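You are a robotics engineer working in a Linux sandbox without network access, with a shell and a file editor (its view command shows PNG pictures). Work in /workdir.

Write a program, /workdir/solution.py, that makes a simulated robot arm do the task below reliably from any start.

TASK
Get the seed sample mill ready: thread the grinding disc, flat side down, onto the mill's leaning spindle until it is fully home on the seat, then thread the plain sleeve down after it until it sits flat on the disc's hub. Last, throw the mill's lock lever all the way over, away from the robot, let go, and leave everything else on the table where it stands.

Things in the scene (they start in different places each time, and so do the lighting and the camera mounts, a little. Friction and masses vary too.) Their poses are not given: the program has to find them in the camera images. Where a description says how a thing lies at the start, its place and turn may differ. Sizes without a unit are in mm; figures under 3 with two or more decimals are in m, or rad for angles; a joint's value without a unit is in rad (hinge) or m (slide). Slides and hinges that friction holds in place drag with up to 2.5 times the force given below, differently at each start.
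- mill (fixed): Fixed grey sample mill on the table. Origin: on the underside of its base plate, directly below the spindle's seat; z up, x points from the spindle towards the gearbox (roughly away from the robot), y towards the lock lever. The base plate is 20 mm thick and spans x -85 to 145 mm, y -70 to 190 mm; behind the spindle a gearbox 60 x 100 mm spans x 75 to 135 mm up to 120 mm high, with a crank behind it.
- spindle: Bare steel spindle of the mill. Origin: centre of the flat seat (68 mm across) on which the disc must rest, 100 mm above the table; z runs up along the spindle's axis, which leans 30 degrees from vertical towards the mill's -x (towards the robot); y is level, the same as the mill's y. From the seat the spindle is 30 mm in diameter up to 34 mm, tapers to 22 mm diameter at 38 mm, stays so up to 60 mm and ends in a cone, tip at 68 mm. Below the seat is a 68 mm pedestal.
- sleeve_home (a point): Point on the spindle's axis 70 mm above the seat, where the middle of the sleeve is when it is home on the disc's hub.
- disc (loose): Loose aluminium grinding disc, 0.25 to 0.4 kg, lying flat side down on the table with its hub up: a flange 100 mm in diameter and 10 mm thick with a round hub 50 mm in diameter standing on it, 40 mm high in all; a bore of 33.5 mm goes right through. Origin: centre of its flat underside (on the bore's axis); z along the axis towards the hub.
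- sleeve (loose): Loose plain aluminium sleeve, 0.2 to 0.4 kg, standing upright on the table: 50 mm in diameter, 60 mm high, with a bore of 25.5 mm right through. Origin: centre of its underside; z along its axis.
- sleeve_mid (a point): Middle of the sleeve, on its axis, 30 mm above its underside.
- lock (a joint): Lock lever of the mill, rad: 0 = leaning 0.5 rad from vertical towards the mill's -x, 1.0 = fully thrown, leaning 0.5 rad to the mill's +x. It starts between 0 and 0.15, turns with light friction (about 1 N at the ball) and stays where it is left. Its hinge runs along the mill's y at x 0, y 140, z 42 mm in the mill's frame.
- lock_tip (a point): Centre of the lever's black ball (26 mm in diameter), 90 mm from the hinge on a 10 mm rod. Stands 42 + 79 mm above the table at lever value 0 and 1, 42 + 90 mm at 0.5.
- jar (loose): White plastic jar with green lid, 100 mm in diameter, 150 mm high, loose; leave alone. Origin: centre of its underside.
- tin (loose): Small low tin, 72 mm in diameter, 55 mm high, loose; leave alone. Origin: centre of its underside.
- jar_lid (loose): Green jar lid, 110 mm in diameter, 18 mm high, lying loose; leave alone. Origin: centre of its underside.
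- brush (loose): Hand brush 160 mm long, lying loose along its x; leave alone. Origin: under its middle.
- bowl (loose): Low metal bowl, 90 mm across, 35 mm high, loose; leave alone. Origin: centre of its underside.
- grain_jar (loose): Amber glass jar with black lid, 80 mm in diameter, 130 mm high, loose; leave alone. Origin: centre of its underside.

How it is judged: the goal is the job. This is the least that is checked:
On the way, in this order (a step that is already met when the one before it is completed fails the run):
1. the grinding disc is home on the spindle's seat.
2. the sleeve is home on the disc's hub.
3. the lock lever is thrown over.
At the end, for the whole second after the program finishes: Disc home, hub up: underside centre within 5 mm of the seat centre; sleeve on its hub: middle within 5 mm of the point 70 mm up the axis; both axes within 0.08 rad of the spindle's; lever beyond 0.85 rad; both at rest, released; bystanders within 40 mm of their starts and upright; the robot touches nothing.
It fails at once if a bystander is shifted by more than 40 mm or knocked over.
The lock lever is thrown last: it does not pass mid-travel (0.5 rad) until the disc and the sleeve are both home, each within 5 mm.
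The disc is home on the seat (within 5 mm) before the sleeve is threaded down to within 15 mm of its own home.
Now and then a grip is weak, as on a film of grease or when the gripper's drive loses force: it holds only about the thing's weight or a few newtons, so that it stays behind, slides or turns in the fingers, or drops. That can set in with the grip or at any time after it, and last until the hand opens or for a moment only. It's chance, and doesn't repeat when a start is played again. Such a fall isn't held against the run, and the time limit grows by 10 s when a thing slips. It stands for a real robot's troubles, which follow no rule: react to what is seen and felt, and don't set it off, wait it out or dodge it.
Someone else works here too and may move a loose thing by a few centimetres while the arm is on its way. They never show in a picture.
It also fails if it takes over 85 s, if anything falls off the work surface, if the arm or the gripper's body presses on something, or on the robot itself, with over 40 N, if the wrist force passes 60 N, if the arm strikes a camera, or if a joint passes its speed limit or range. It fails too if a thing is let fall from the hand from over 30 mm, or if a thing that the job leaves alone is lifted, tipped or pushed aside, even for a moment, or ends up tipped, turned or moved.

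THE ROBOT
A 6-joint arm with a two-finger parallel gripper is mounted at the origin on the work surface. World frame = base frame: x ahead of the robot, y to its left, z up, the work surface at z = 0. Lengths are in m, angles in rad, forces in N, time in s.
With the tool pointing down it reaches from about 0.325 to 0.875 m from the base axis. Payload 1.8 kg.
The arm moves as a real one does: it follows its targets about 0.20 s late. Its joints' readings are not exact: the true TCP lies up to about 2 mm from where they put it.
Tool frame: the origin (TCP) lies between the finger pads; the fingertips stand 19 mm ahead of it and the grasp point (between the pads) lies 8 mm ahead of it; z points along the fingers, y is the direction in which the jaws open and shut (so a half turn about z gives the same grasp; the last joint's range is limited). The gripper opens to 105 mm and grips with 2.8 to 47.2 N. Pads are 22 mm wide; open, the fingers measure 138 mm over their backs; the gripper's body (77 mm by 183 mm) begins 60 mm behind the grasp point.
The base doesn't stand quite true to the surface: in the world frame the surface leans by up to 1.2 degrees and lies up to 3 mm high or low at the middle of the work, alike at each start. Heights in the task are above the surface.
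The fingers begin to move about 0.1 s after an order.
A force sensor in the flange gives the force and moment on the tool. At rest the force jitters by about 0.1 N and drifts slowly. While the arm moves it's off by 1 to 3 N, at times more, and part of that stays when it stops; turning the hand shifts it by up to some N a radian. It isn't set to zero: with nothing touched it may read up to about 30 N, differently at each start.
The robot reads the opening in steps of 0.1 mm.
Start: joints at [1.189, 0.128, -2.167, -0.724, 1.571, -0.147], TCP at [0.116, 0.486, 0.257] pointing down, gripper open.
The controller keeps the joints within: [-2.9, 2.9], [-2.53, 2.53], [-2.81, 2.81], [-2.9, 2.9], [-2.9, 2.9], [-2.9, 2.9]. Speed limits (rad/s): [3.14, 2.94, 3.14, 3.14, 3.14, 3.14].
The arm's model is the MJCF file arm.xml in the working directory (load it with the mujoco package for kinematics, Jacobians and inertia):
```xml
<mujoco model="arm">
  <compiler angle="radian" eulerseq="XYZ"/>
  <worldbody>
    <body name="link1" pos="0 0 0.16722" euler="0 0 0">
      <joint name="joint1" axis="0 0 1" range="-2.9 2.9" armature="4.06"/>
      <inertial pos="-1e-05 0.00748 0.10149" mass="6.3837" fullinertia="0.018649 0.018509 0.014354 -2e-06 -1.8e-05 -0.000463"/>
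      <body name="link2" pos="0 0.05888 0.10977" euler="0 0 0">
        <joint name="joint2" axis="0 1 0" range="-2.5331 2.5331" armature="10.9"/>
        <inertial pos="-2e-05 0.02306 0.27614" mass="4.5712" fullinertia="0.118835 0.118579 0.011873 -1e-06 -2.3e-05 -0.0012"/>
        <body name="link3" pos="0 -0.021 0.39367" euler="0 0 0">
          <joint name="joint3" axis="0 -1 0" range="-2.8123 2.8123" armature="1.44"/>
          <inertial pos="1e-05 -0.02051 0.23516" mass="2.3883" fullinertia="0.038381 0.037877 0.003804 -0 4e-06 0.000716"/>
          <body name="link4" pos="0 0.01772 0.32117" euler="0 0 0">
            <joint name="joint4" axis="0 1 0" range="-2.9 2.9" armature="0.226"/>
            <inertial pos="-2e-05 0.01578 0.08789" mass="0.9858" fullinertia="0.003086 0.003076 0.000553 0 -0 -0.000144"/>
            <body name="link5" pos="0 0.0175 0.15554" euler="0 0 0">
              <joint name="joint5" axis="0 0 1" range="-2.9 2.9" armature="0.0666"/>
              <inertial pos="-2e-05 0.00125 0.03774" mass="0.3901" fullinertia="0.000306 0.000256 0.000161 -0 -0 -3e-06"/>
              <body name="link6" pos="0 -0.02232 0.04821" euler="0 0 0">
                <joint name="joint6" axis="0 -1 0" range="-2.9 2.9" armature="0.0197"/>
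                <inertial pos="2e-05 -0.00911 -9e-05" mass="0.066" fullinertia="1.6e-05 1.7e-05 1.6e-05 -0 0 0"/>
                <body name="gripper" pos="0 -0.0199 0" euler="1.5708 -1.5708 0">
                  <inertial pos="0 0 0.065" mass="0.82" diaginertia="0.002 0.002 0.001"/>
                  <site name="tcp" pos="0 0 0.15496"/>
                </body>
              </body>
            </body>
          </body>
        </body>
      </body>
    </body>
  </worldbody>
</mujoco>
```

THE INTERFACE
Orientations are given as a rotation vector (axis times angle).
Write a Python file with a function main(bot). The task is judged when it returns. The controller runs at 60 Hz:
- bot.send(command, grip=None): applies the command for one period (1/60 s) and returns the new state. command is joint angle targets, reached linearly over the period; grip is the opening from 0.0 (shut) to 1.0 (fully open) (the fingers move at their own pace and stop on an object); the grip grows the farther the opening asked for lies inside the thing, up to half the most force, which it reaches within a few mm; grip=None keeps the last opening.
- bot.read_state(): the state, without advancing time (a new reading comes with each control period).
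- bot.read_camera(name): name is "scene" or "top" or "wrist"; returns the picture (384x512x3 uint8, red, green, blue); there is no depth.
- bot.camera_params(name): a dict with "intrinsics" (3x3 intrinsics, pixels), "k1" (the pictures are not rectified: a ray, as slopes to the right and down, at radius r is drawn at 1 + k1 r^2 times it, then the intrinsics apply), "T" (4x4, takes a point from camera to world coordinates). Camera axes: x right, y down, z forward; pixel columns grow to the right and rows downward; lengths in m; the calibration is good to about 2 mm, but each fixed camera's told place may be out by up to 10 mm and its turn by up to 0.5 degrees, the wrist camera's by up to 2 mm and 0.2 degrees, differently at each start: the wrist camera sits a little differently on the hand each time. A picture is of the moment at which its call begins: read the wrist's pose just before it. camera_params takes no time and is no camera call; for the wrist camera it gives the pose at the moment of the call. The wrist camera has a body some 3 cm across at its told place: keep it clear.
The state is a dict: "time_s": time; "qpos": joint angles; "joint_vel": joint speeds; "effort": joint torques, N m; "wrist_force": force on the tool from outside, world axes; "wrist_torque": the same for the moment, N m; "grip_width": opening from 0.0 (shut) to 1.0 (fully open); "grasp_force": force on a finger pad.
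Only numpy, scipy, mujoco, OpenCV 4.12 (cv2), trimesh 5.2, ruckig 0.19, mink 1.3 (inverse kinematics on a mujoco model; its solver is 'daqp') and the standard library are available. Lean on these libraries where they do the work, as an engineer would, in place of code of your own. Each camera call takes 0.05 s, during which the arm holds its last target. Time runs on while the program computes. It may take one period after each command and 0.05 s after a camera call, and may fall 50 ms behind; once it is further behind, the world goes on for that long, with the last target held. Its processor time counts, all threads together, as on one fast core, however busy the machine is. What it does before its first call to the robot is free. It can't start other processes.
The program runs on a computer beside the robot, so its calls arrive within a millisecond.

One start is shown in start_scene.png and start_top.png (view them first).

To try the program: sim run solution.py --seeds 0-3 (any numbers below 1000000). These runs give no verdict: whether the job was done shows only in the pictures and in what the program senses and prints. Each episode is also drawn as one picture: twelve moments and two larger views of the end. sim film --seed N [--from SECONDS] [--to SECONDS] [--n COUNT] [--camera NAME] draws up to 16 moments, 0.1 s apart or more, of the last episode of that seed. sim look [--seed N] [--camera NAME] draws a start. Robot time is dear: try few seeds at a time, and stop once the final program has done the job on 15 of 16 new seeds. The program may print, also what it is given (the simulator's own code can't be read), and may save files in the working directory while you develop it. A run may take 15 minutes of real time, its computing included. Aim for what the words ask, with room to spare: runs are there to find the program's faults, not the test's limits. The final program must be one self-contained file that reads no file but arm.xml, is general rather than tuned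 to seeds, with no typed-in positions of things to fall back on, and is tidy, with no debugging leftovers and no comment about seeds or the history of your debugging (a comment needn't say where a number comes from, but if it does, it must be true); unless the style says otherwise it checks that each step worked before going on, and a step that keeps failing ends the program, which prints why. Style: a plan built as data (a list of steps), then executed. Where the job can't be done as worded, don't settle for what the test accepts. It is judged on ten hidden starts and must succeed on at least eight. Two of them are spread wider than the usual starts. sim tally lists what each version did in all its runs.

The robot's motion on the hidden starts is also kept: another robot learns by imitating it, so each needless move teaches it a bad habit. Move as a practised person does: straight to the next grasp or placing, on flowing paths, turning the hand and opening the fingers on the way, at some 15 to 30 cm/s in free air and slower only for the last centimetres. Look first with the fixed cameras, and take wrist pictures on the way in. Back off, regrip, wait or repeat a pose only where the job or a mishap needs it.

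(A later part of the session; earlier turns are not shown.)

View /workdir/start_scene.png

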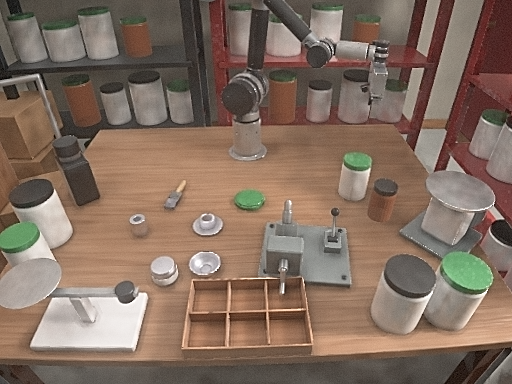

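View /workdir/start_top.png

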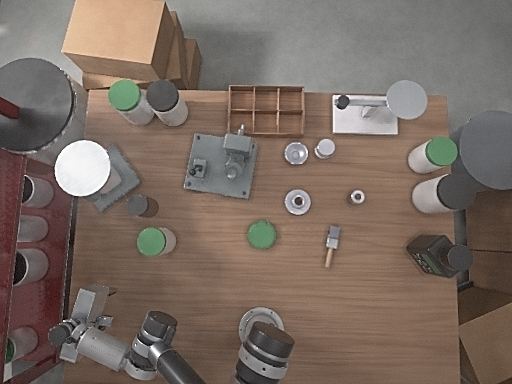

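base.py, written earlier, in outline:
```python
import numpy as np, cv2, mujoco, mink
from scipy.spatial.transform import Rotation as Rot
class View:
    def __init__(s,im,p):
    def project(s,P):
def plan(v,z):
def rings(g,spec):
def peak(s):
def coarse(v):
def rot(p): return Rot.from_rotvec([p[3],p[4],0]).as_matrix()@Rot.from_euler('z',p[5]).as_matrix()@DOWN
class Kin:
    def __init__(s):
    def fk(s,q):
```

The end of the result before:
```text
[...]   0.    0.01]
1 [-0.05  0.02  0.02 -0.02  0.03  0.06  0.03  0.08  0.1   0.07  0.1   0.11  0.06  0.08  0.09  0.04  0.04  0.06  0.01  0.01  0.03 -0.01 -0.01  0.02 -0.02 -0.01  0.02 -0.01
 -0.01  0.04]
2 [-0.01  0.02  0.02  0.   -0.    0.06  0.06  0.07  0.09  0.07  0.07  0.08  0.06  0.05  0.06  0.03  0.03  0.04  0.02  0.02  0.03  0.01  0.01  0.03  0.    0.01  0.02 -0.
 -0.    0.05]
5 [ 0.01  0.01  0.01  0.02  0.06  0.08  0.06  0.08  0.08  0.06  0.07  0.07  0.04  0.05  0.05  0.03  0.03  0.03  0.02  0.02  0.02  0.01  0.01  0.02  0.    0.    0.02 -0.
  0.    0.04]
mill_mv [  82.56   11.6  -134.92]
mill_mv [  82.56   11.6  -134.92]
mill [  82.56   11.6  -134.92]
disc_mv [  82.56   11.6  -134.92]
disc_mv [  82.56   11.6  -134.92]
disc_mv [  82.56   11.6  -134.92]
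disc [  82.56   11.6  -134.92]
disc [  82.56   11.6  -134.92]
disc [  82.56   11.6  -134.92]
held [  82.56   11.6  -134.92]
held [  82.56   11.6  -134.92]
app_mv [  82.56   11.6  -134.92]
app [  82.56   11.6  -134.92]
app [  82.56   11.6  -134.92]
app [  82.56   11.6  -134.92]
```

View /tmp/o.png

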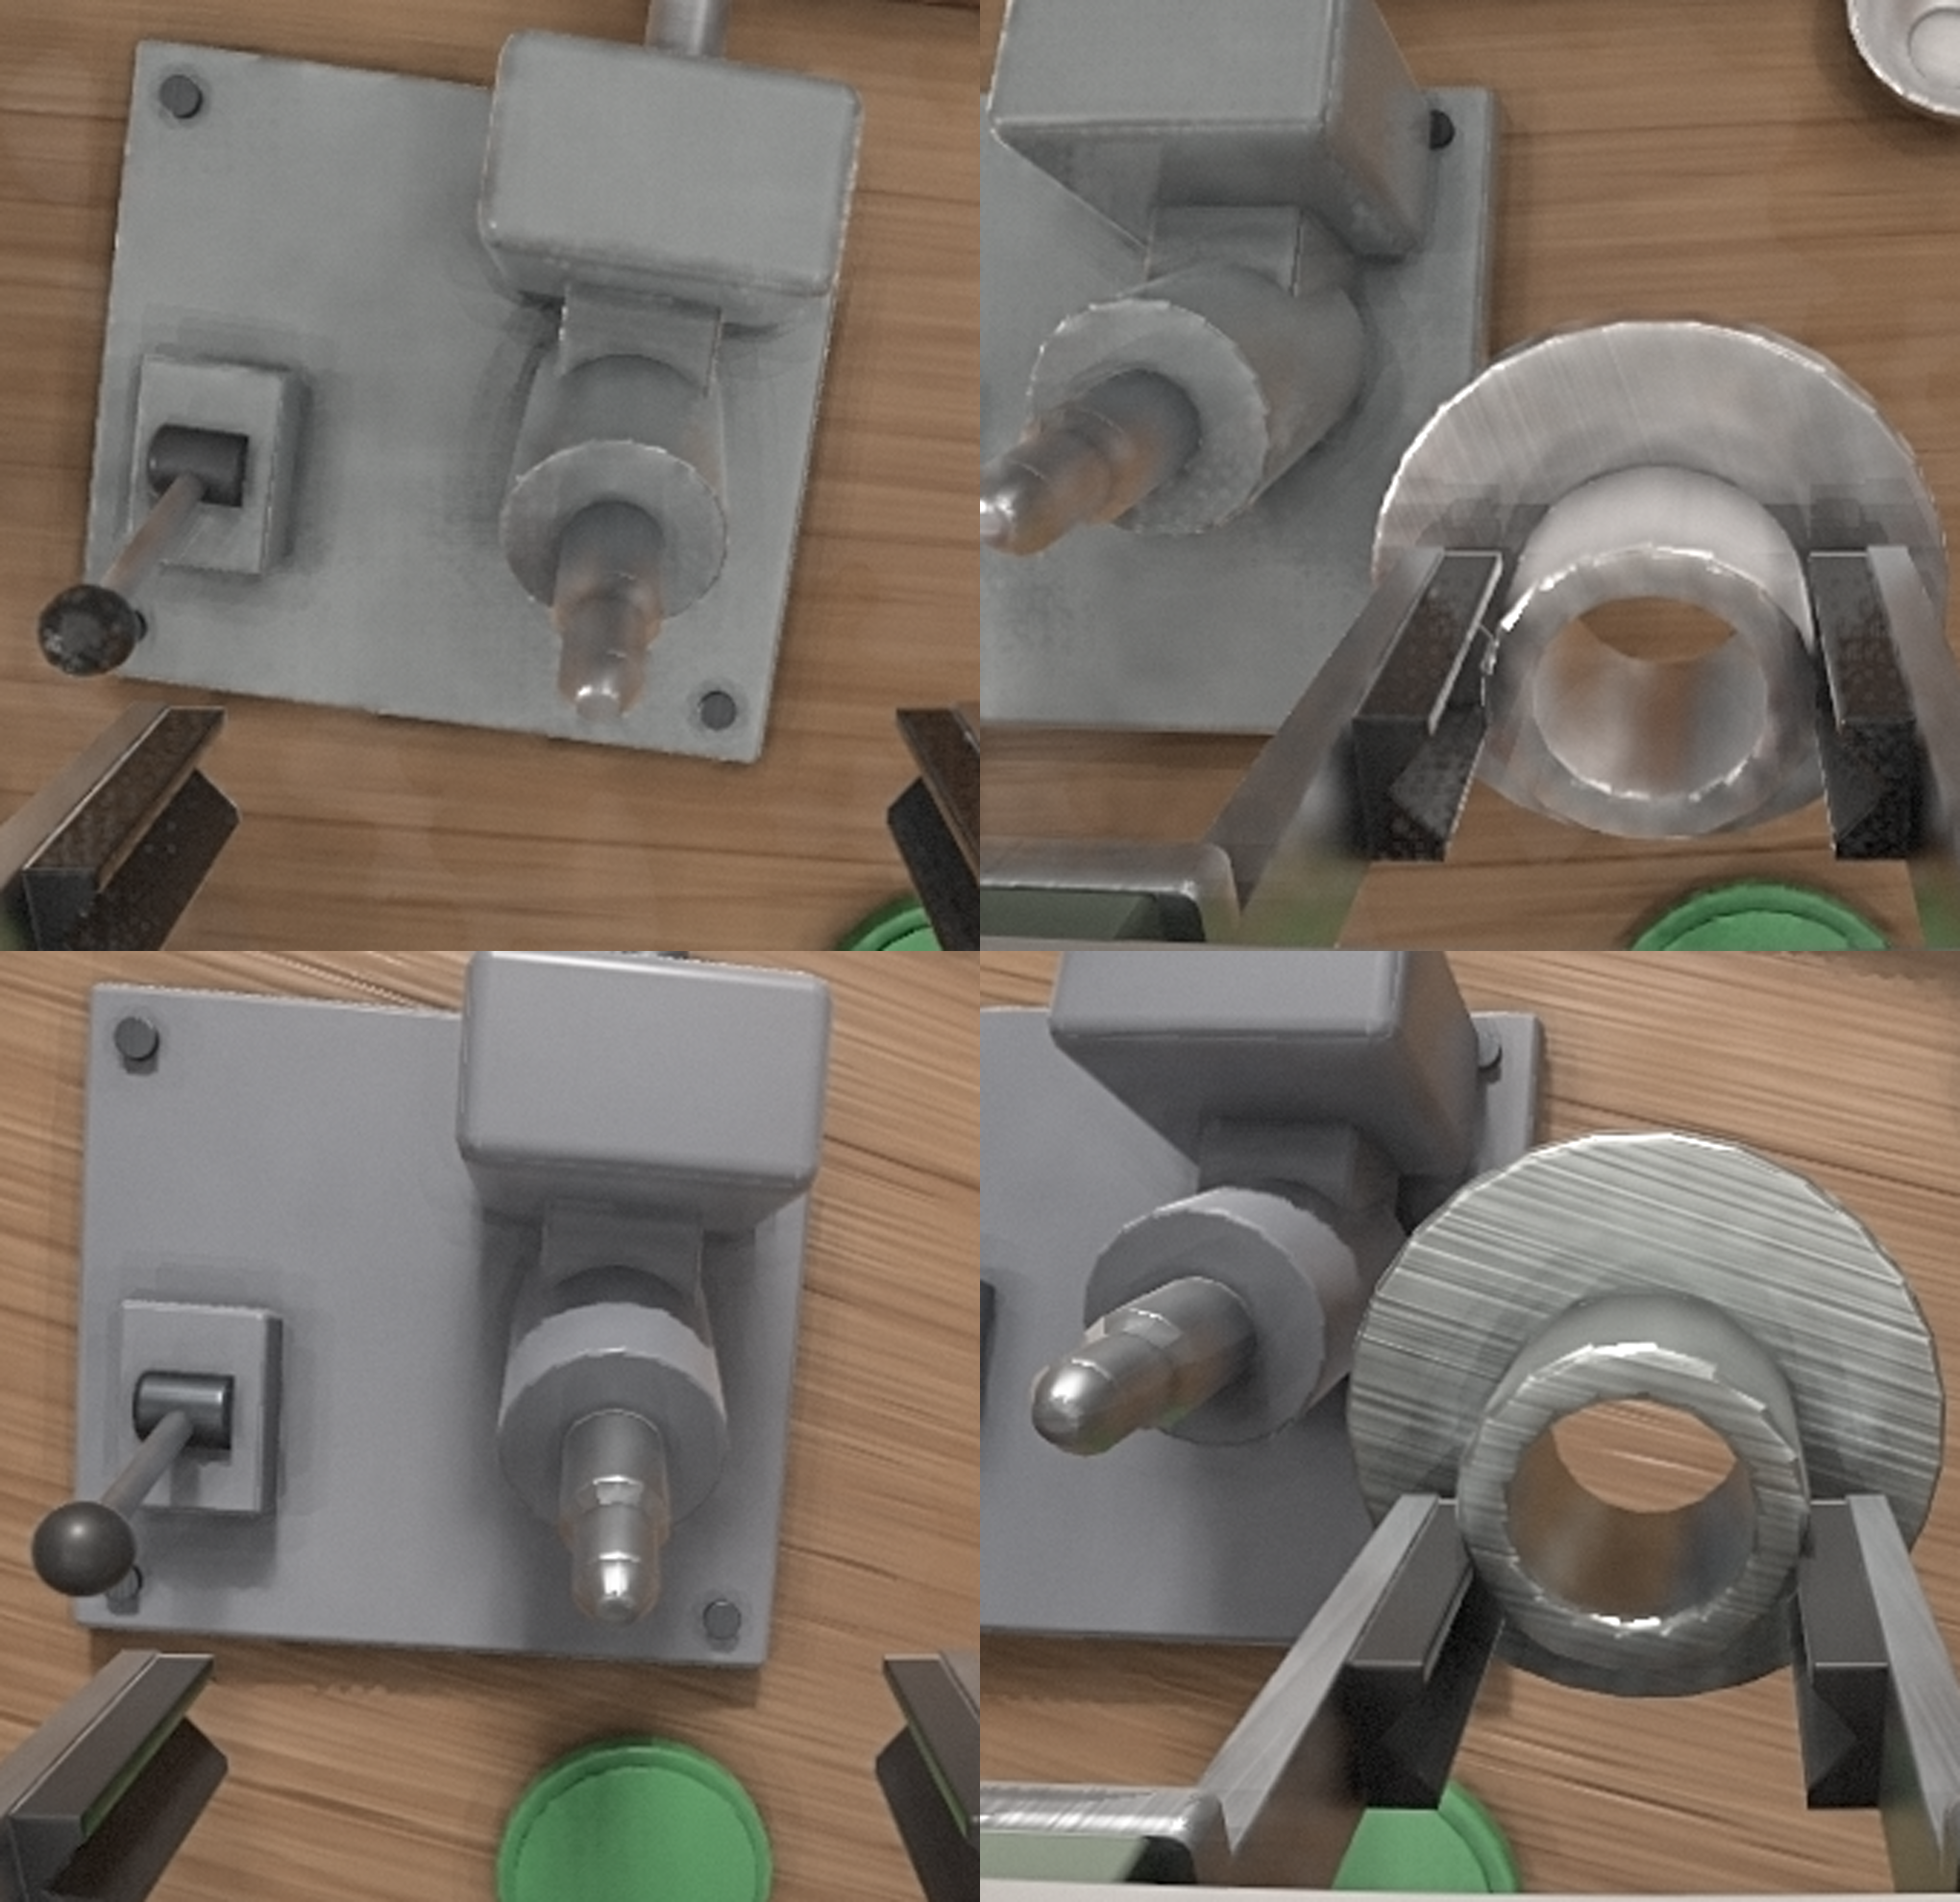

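```bash
cd /workdir; cat > vis.py <<'E'
import cv2
import mujoco
import numpy as np
from scipy.spatial.transform import Rotation

cv2.setNumThreads(1)

# ---------------------------------------------------------------- geometry

X, Y, Z = np.eye(3)


def unit(v):
    return v / np.linalg.norm(v, axis=-1, keepdims=True)


def frame(pos=(0, 0, 0), rotvec=(0, 0, 0)):
    T = np.eye(4)
    T[:3, :3] = Rotation.from_rotvec(np.array(rotvec, float)).as_matrix()
    T[:3, 3] = pos
    return T


def apply(T, points):
    return np.asarray(points) @ T[:3, :3].T + T[:3, 3]


inv = np.linalg.inv

SPINDLE = frame([0, 0, 0.1], [0, -np.pi / 6, 0])  # in the mill's frame
SPINDLE_LENGTH = 0.068
HINGE = np.array([0, 0.14, 0.042])
LEVER_LENGTH = 0.09
BALL_RADIUS = 0.013


def ball_centre(lock):
    """Centre of the lever's ball in the mill's frame."""
    return HINGE + LEVER_LENGTH * np.array([np.sin(lock - 0.5), 0, np.cos(lock - 0.5)])


# An outline is an array of rows (point, tangent) in the frame of its thing, as seen from `eye`.

def line(a, b, step=0.005):
    n = max(2, int(np.linalg.norm(b - a) / step))
    points = a + (np.arange(n)[:, None] + 0.5) / n * (b - a)
    return np.hstack([points, np.tile(unit(b - a), (n, 1))])


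def circle(centre, radius, n, u=X, v=Y):
    angle = np.arange(n)[:, None] * 2 * np.pi / n
    cos, sin = np.cos(angle), np.sin(angle)
    return np.hstack([centre + radius * (cos * u + sin * v), cos * v - sin * u])


def flanks(eye, radius, z0, z1, step=0.003):
    """The two silhouette lines of a cylinder about z."""
    spread = np.arccos(min(1.0, radius / max(np.hypot(*eye[:2]), 1e-6)))
    angles = np.arctan2(eye[1], eye[0]) + np.array([spread, -spread])
    feet = radius * np.c_[np.cos(angles), np.sin(angles), [0, 0]]
    return np.vstack([line(p + z0 * Z, p + z1 * Z, step) for p in feet])


def box_edges(eye, lo, hi, fillet, step):
    """Visible edges of a box with rounded corners."""
    centre, half = np.add(lo, hi) / 2, np.subtract(hi, lo) / 2 - fillet
    edges = []
    for along, n1, n2 in [(X, Y, Z), (X, -Y, Z), (Y, X, Z), (Y, -X, Z),
                          (X, Y, -Z), (X, -Y, -Z), (Y, X, -Z), (Y, -X, -Z),
                          (Z, X, Y), (Z, X, -Y), (Z, -X, Y), (Z, -X, -Y)]:
        middle = centre + half * (n1 + n2)
        a, b = (eye - middle) @ n1, (eye - middle) @ n2
        if max(a, b) <= 0:
            continue
        out = n1 + n2 if min(a, b) > 0 else abs(b) * n1 + abs(a) * n2
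        middle = middle + fillet * unit(out)
        edges.append(line(middle - half * along, middle + half * along, step))
    return np.vstack(edges)


def moved(T, outline):
    return np.hstack([apply(T, outline[:, :3]), outline[:, 3:] @ T[:3, :3].T])


def mill_outline(eye):
    spindle_eye = apply(inv(SPINDLE), eye)
    spindle = np.vstack([circle(0 * Z, 0.034, 56), flanks(spindle_eye, 0.015, 0.002, 0.033, 0.002),
                         flanks(spindle_eye, 0.011, 0.039, 0.06, 0.002)])
    return np.vstack([box_edges(eye, [-0.085, -0.07, 0], [0.145, 0.19, 0.02], 0.002, 0.008),
                      box_edges(eye, [0.075, -0.05, 0.02], [0.135, 0.05, 0.12], 0.005, 0.007),
                      moved(SPINDLE, spindle)])


def disc_outline(eye):
    return np.vstack([circle(0.01 * Z, 0.0497, 64), circle(0.04 * Z, 0.0248, 40),
                      circle(0.04 * Z, 0.0168, 40)])


def sleeve_outline(eye):
    face = 0.06 * Z if eye[2] > 0.03 else 0 * Z
    return np.vstack([circle(face, 0.0248, 48), circle(face, 0.0128, 32),
                      flanks(eye, 0.0249, 0.003, 0.057, 0.006)])


def ball_outline(eye):
    u = unit(np.cross(eye, Y))
    return circle(0 * Z, BALL_RADIUS, 36, u, unit(np.cross(eye, u)))


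SOLIDS = """<mujoco><worldbody>
<body name="mill" mocap="true">
  <geom type="box" pos=".03 .06 .01" size=".113 .128 .008"/>
  <geom type="box" pos=".105 0 .07" size=".027 .047 .047"/>
  <geom type="cylinder" fromto="0.0005 0 .0991 .045 0 .022" size=".033"/>
  <geom type="cylinder" fromto="0 0 .1 -.017 0 .1294" size=".014"/>
  <geom type="cylinder" fromto="0 0 .1 -.032 0 .1554" size=".01"/>
</body>
<body name="ball" mocap="true"><geom size=".012"/></body>
<body name="disc" mocap="true">
  <geom type="cylinder" fromto="0 0 0 0 0 .009" size=".049"/>
  <geom type="cylinder" fromto="0 0 0 0 0 .039" size=".024"/>
</body>
<body name="sleeve" mocap="true"><geom type="cylinder" fromto="0 0 .001 0 0 .059" size=".024"/></body>
<body name="left" mocap="true"><geom type="box" pos="0 .008 -.03" size=".013 .0105 .051"/></body>
<body name="right" mocap="true"><geom type="box" pos="0 -.008 -.03" size=".013 .0105 .051"/></body>
</worldbody></mujoco>"""


class Solids:
    """Rough solid shapes of the known things, to tell what hides what."""

    def __init__(self):
        self.model = mujoco.MjModel.from_xml_string(SOLIDS)
        self.data = mujoco.MjData(self.model)

    def place(self, poses):
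        self.data.mocap_pos[:] = [0, 0, -5]
        for name, T in poses.items():
            k = self.model.body(name).mocapid[0]
            self.data.mocap_pos[k] = T[:3, 3]
            mujoco.mju_mat2Quat(self.data.mocap_quat[k], T[:3, :3].ravel())
        mujoco.mj_kinematics(self.model, self.data)

    def visible(self, eye, points):
        hit = np.zeros(1, np.int32)
        reach = np.array([mujoco.mj_ray(self.model, self.data, eye, ray, None, 1, -1, hit)
                          for ray in points - eye])
        return (reach < 0) | (reach > 0.995)


# ---------------------------------------------------------------- vision

class View:
    """A picture with its camera. `layers` holds log brightness and warmth (wood is warm, metal not)."""

    def __init__(self, image, params):
        self.T = np.array(params["T"])
        self.eye = self.T[:3, 3].copy()
        self.K, self.k1 = np.array(params["intrinsics"]), params["k1"]
        red, green, blue = cv2.split(cv2.GaussianBlur(image.astype(np.float32), (0, 0), 0.7))
        total = red + green + blue + 20
        self.layers = cv2.merge([cv2.log(total), 3 * (red - blue) / total])
        self.size = np.array(image.shape[1::-1])

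    def project(self, points):
        c = (points - self.eye) @ self.T[:3, :3]
        slope = c[..., :2] / np.maximum(c[..., 2:], 1e-3)
        r2 = np.minimum(slope[..., :1] ** 2 + slope[..., 1:] ** 2, 2.0)
        return slope * (1 + self.k1 * r2) * self.K.diagonal()[:2] + self.K[:2, 2]

    def sample(self, pixels):
        return cv2.remap(self.layers, pixels.astype(np.float32), None, cv2.INTER_LINEAR,
                         borderMode=cv2.BORDER_REPLICATE)

    def inside(self, pixels, margin=4):
        return ((pixels > margin) & (pixels < self.size - [margin, 22])).all(-1)

    def trace(self, outline):
        """Pixels, unit tangents and unit normals of an outline given in the world frame."""
        pixels = self.project(outline[:, :3])
        tangent = unit(self.project(outline[:, :3] + 1e-4 * outline[:, 3:]) - pixels + 1e-9)
        return pixels, tangent, tangent[:, ::-1] * [1, -1]

    def edge_profiles(self, pixels, tangent, normal, offsets):
        """Edge strength at `offsets` pixels across each outline point."""
        across = np.r_[offsets[0] - 0.5, offsets + 0.5]
        rows = pixels[:, None] + across[:, None] * normal[:, None]
        strip = sum(self.sample(rows + k * tangent[:, None]) for k in (-2, 0, 2)) / 3
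        return np.linalg.norm(np.diff(strip, axis=1), axis=-1)


EDGE = 0.04  # the step per pixel, in `layers`, of a faint but real edge


class Thing:
    """A pose estimate with its covariance: shift and turn, in world axes, about the thing's origin."""

    def __init__(self, name, outline, pose, spread):
        self.name, self.outline, self.pose = name, outline, pose
        self.cov = np.diag(np.square(spread))

    def loosen(self, spread):
        self.cov = self.cov + np.diag(np.square(spread))

    def seen_outline(self, view, solids, others):
        solids.place({**others, self.name: self.pose})
        outline = moved(self.pose, self.outline(apply(inv(self.pose), view.eye)))
        outline = outline[view.inside(view.project(outline[:, :3]))]
        return outline[solids.visible(view.eye, outline[:, :3])] if len(outline) else outline

    def fit(self, view, solids, others, reaches=(6, 3)):
        """Pull the outline onto the picture's edges; returns the share of it that then lies on one."""
        prior = inv(self.cov)
        start, total = self.pose, np.zeros(6)
        for reach in reaches:
            outline = self.seen_outline(view, solids, others)
            if len(outline) < 16:
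                self.pose = start
                return 0.0
            points = outline[:, :3]
            pixels, tangent, normal = view.trace(outline)
            offsets = np.arange(-reach - 1.0, reach + 2.0)
            strength = view.edge_profiles(pixels, tangent, normal, offsets)
            before, at, after = strength[:, :-2], strength[:, 1:-1], strength[:, 2:]
            merit = (at >= before) * (at > after) * at ** 2 / (at ** 2 + EDGE ** 2) * at ** 0.3
            peaks = offsets[1:-1] + 0.5 * (before - after) / np.minimum(before - 2 * at + after, -1e-6)
            pull = np.stack([((view.project(points + 1e-4 * e) - pixels) * normal).sum(1) / 1e-4
                             for e in (X, Y, Z)], 1)
            J = np.hstack([pull, np.cross(points - self.pose[:3, 3], pull)])
            step, rows = np.zeros(6), np.arange(len(points))
            for width in np.geomspace(reach * 0.7, max(1.0, reach / 6), 5):
                miss = peaks - (J @ step)[:, None]
                best = (merit * np.exp(-0.5 * np.minimum(miss / width, 9) ** 2)).argmax(1)
                miss, found = miss[rows, best], at[rows, best] * (merit[rows, best] > 0)
                weight = found ** 2 / (found ** 2 + EDGE ** 2) / (1 + (miss / width) ** 2) ** 2 / 2
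                information = prior + J.T @ (weight[:, None] * J)
                step += np.linalg.solve(information, J.T @ (weight * miss) - prior @ (total + step))
            total += step
            self.pose = frame(self.pose[:3, 3] + step[:3], step[3:]) @ frame(-self.pose[:3, 3]) @ self.pose
        self.cov = inv(information)
        return float(np.mean((abs(miss) < 1.3) & (found > EDGE / 2)))

    def search(self, view, solids, others, radius):
        """Slide the outline level over the picture, up to `radius`, to where it meets most edges."""
        solids.place({self.name: self.pose})
        outline = moved(self.pose, self.outline(apply(inv(self.pose), view.eye)))
        outline = outline[solids.visible(view.eye, outline[:, :3])]
        outline = outline[::max(1, len(outline) // 64)]
        pixels, _, normal = view.trace(outline)
        cell = 1.6 * np.linalg.norm(self.pose[:3, 3] - view.eye) / view.K[0, 0]
        ticks = np.arange(-radius, radius, cell)
        shifts = np.stack(np.meshgrid(ticks, ticks, [0.0]), -1).reshape(-1, 3)
        spots = view.project(outline[:, None, :3] + shifts)
        rise = view.sample(spots + 1.2 * normal[:, None]) - view.sample(spots - 1.2 * normal[:, None])
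        rise = rise[..., 0] ** 2 + rise[..., 1] ** 2
        score = (rise / (rise + (5 * EDGE) ** 2)).mean(0)
        self.pose = frame(shifts[score.argmax()]) @ self.pose
        return score.max()
E
cat > /tmp/c.py <<'E'
import sys;sys.path.insert(0,'.')
from vis import *
import base,pickle,time
np.set_printoptions(precision=2,suppress=True,linewidth=170)
K=base.Kin();S=Solids()
def draw(im,v,th,oth):
    o=th.seen_outline(v,S,oth)
    for p in v.project(o[:,:3]): cv2.circle(im,(int((p[0]*2+.5)*16),int((p[1]*2+.5)*16)),16,(0,0,255),-1,cv2.LINE_AA,4)
for f in ['557','480']:
    log,pics=pickle.load(open(f'data/ex_{f}.pkl','rb'))
    (_,mp,myaw),(dp,_),_=base.coarse(base.View(pics[0][2],pics[0][3]))
    mill=Thing('mill',mill_outline,frame([*mp,0],[0,0,myaw]),[.01,.01,.006,.015,.015,.04])
    disc=Thing('disc',disc_outline,frame([*dp,0]),[.01,.01,.006,.015,.015,.04])
    out=[];first=True
    for k,(tag,n,im,p,s) in enumerate(pics):
        if n!='wrist':continue
        t=time.process_time();v=View(im,p);H=K.fk(s['qpos']);w=s['grip_width']*.105/2
        oth={'left':H@frame([0,w,0]),'right':H@frame([0,-w,0])}
        big=cv2.resize(im[...,::-1],None,fx=2,fy=2,interpolation=cv2.INTER_CUBIC)
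        if k>=7:
            if k==7: print('search',disc.search(v,S,oth,.05))
            if k>11: disc.pose=H@inh;disc.loosen([.003]*3+[.03]*3)
            else: disc.loosen([.003]*3+[0]*3)
            q=disc.fit(v,S,oth);inh=inv(H)@disc.pose
            print('   disc',k,tag,'%.2f'%q,disc.pose[:3,3]*1e3,disc.pose[:2,2]*57.3,inh[:3,3]*1e3,inh[:2,2]*57.3,'%.3f'%(time.process_time()-t));draw(big,v,disc,oth);oth['disc']=disc.pose
        t=time.process_time()
        if 3<=k<=6 or k>=13:
            if first: print('search',mill.search(v,S,oth,.03))
            mill.loosen([.003]*3+[.01]*3);q=mill.fit(v,S,oth,(10,5,3) if first else (6,3));first=False
            print('mill',k,tag,'%.2f'%q,apply(mill.pose@SPINDLE,.05*Z)*1e3,Rotation.from_matrix(mill.pose[:3,:3]).as_euler('ZYX')*57.3,'%.3f'%(time.process_time()-t));draw(big,v,mill,oth)
        if k in(3,6,8,14):out.append(big)
    cv2.imwrite(f'/tmp/e{f}.png',np.vstack([np.hstack(out[:2]),np.hstack(out[2:])]))
E
OPENBLAS_NUM_THREADS=1 python /tmp/c.py
```

View /tmp/e557.png

```text
search 0.33349162
mill 3 mill_mv 0.79 [524.49 130.59 139.37] [-3.09  1.15  0.98] 0.028
mill 4 mill 0.86 [524.51 131.52 139.87] [-3.03  0.98  0.83] 0.010
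mill 5 disc_mv 0.89 [524.51 131.45 139.91] [-2.99  0.96  0.85] 0.009
mill 6 disc_mv 0.90 [524.57 131.28 140.3 ] [-3.06  0.91  0.85] 0.011
search 0.67856365
   disc 7 disc_mv 0.85 [ 453.22 -129.1    -3.64] [ 0.12 -0.67] [-30.63  94.7  194.59] [4.15 0.23] 0.094
   disc 8 disc 0.85 [ 453.7  -129.18   -2.38] [ 0.16 -0.78] [ -4.33   1.37 151.47] [0.2  0.68] 0.014
   disc 9 disc 0.88 [ 453.36 -129.89   -2.19] [ 0.2  -0.82] [-8.17  1.47 78.91] [0.65 0.77] 0.017
   disc 10 disc 0.88 [ 453.18 -130.28   -2.07] [ 0.21 -0.86] [-6.51  2.16 40.69] [0.48 0.77] 0.016
   disc 11 held 0.89 [ 453.59 -129.19   -1.97] [ 0.23 -0.85] [-6.26  0.62 39.83] [0.42 0.8 ] 0.016
   disc 12 held 0.91 [ 452.9  -128.94  177.27] [ 0.14 -0.78] [-6.62  0.58 41.03] [0.18 0.75] 0.016
   disc 13 app_mv 0.87 [486.44 -55.72 183.38] [-19.68   1.01] [-6.58  0.63 40.98] [0.41 0.43] 0.011
mill 13 app_mv 0.65 [525.53 132.83 142.21] [-3.24  1.06  0.92] 0.008
   disc 14 app 0.86 [497.66  -9.06 179.03] [-28.41   0.98] [-6.46  0.73 40.73] [0.33 0.44] 0.013
mill 14 app 0.74 [525.21 133.49 139.35] [-3.04  0.4   0.75] 0.009
   disc 15 app 0.89 [499.97  50.65 178.69] [-28.39   1.08] [-6.4   0.78 40.5 ] [0.3  0.35] 0.014
mill 15 app 0.78 [524.5  131.3  141.17] [-2.83  0.9   0.91] 0.009
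   disc 16 app 0.79 [504.03 130.31 178.48] [-28.81   1.51] [-6.18  0.91 39.88] [-0.32 -0.03] 0.016
mill 16 app 0.82 [524.14 130.88 140.57] [-2.84  0.86  0.87] 0.005
search 0.31823775
mill 3 mill_mv 0.77 [462.51  59.89 137.79] [13.1   0.68  0.91] 0.024
mill 4 mill 0.83 [462.85  61.12 138.48] [12.8   0.9   0.91] 0.008
mill 5 disc_mv 0.84 [462.91  61.19 138.63] [12.8   0.89  0.91] 0.008
mill 6 disc_mv 0.81 [463.11  61.24 138.47] [12.88  0.63  1.03] 0.007
search 0.63133717
   disc 7 disc_mv 0.90 [ 389.49 -318.72   -6.1 ] [ 0.76 -0.7 ] [ 23.68 146.23 193.12] [ 4.12 -0.93] 0.048
   disc 8 disc 0.92 [ 390.55 -317.95   -4.67] [ 0.68 -0.47] [ 14.2    5.27 154.93] [ 0.87 -0.06] 0.008
   disc 9 disc 0.81 [ 390.07 -318.45   -3.87] [ 0.57 -0.3 ] [12.94  5.63 80.41] [ 0.8 -0.1] 0.008
   disc 10 disc 0.75 [ 389.99 -318.63   -3.2 ] [ 0.51 -0.31] [14.36  6.03 41.8 ] [ 0.63 -0.08] 0.008
   disc 11 held 0.41 [ 389.31 -318.9    -3.69] [ 0.52 -0.33] [14.13  6.07 41.53] [ 0.59 -0.01] 0.008
   disc 12 held 0.33 [ 389.26 -318.7   176.54] [-0.43 -0.24] [14.31  5.99 41.72] [-0.35  0.5 ] 0.010
   disc 13 app_mv 0.40 [ 456.91 -160.27  189.99] [-19.94  -4.53] [15.14  5.99 41.08] [-0.51  0.51] 0.011
mill 13 app_mv 0.78 [463.47  62.36 140.44] [12.87  0.6   0.59] 0.007
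   disc 14 app 0.47 [485.05 -71.44 190.29] [-28.69  -6.71] [16.01  6.87 40.77] [-0.88 -0.53] 0.011
mill 14 app 0.74 [463.72  63.85 138.88] [12.82  0.19  0.66] 0.007
   disc 15 app 0.47 [470.46 -13.58 191.33] [-29.08  -6.45] [16.83  7.28 39.64] [-1.26 -0.93] 0.011
mill 15 app 0.78 [465.38  61.49 139.41] [13.15  0.64  1.23] 0.007
   disc 16 app 0.40 [452.32  63.89 191.93] [-29.08  -6.37] [17.15  7.43 39.06] [-1.38 -0.99] 0.011
mill 16 app 0.93 [467.63  61.1  138.46] [13.39  1.27  1.43] 0.006
```

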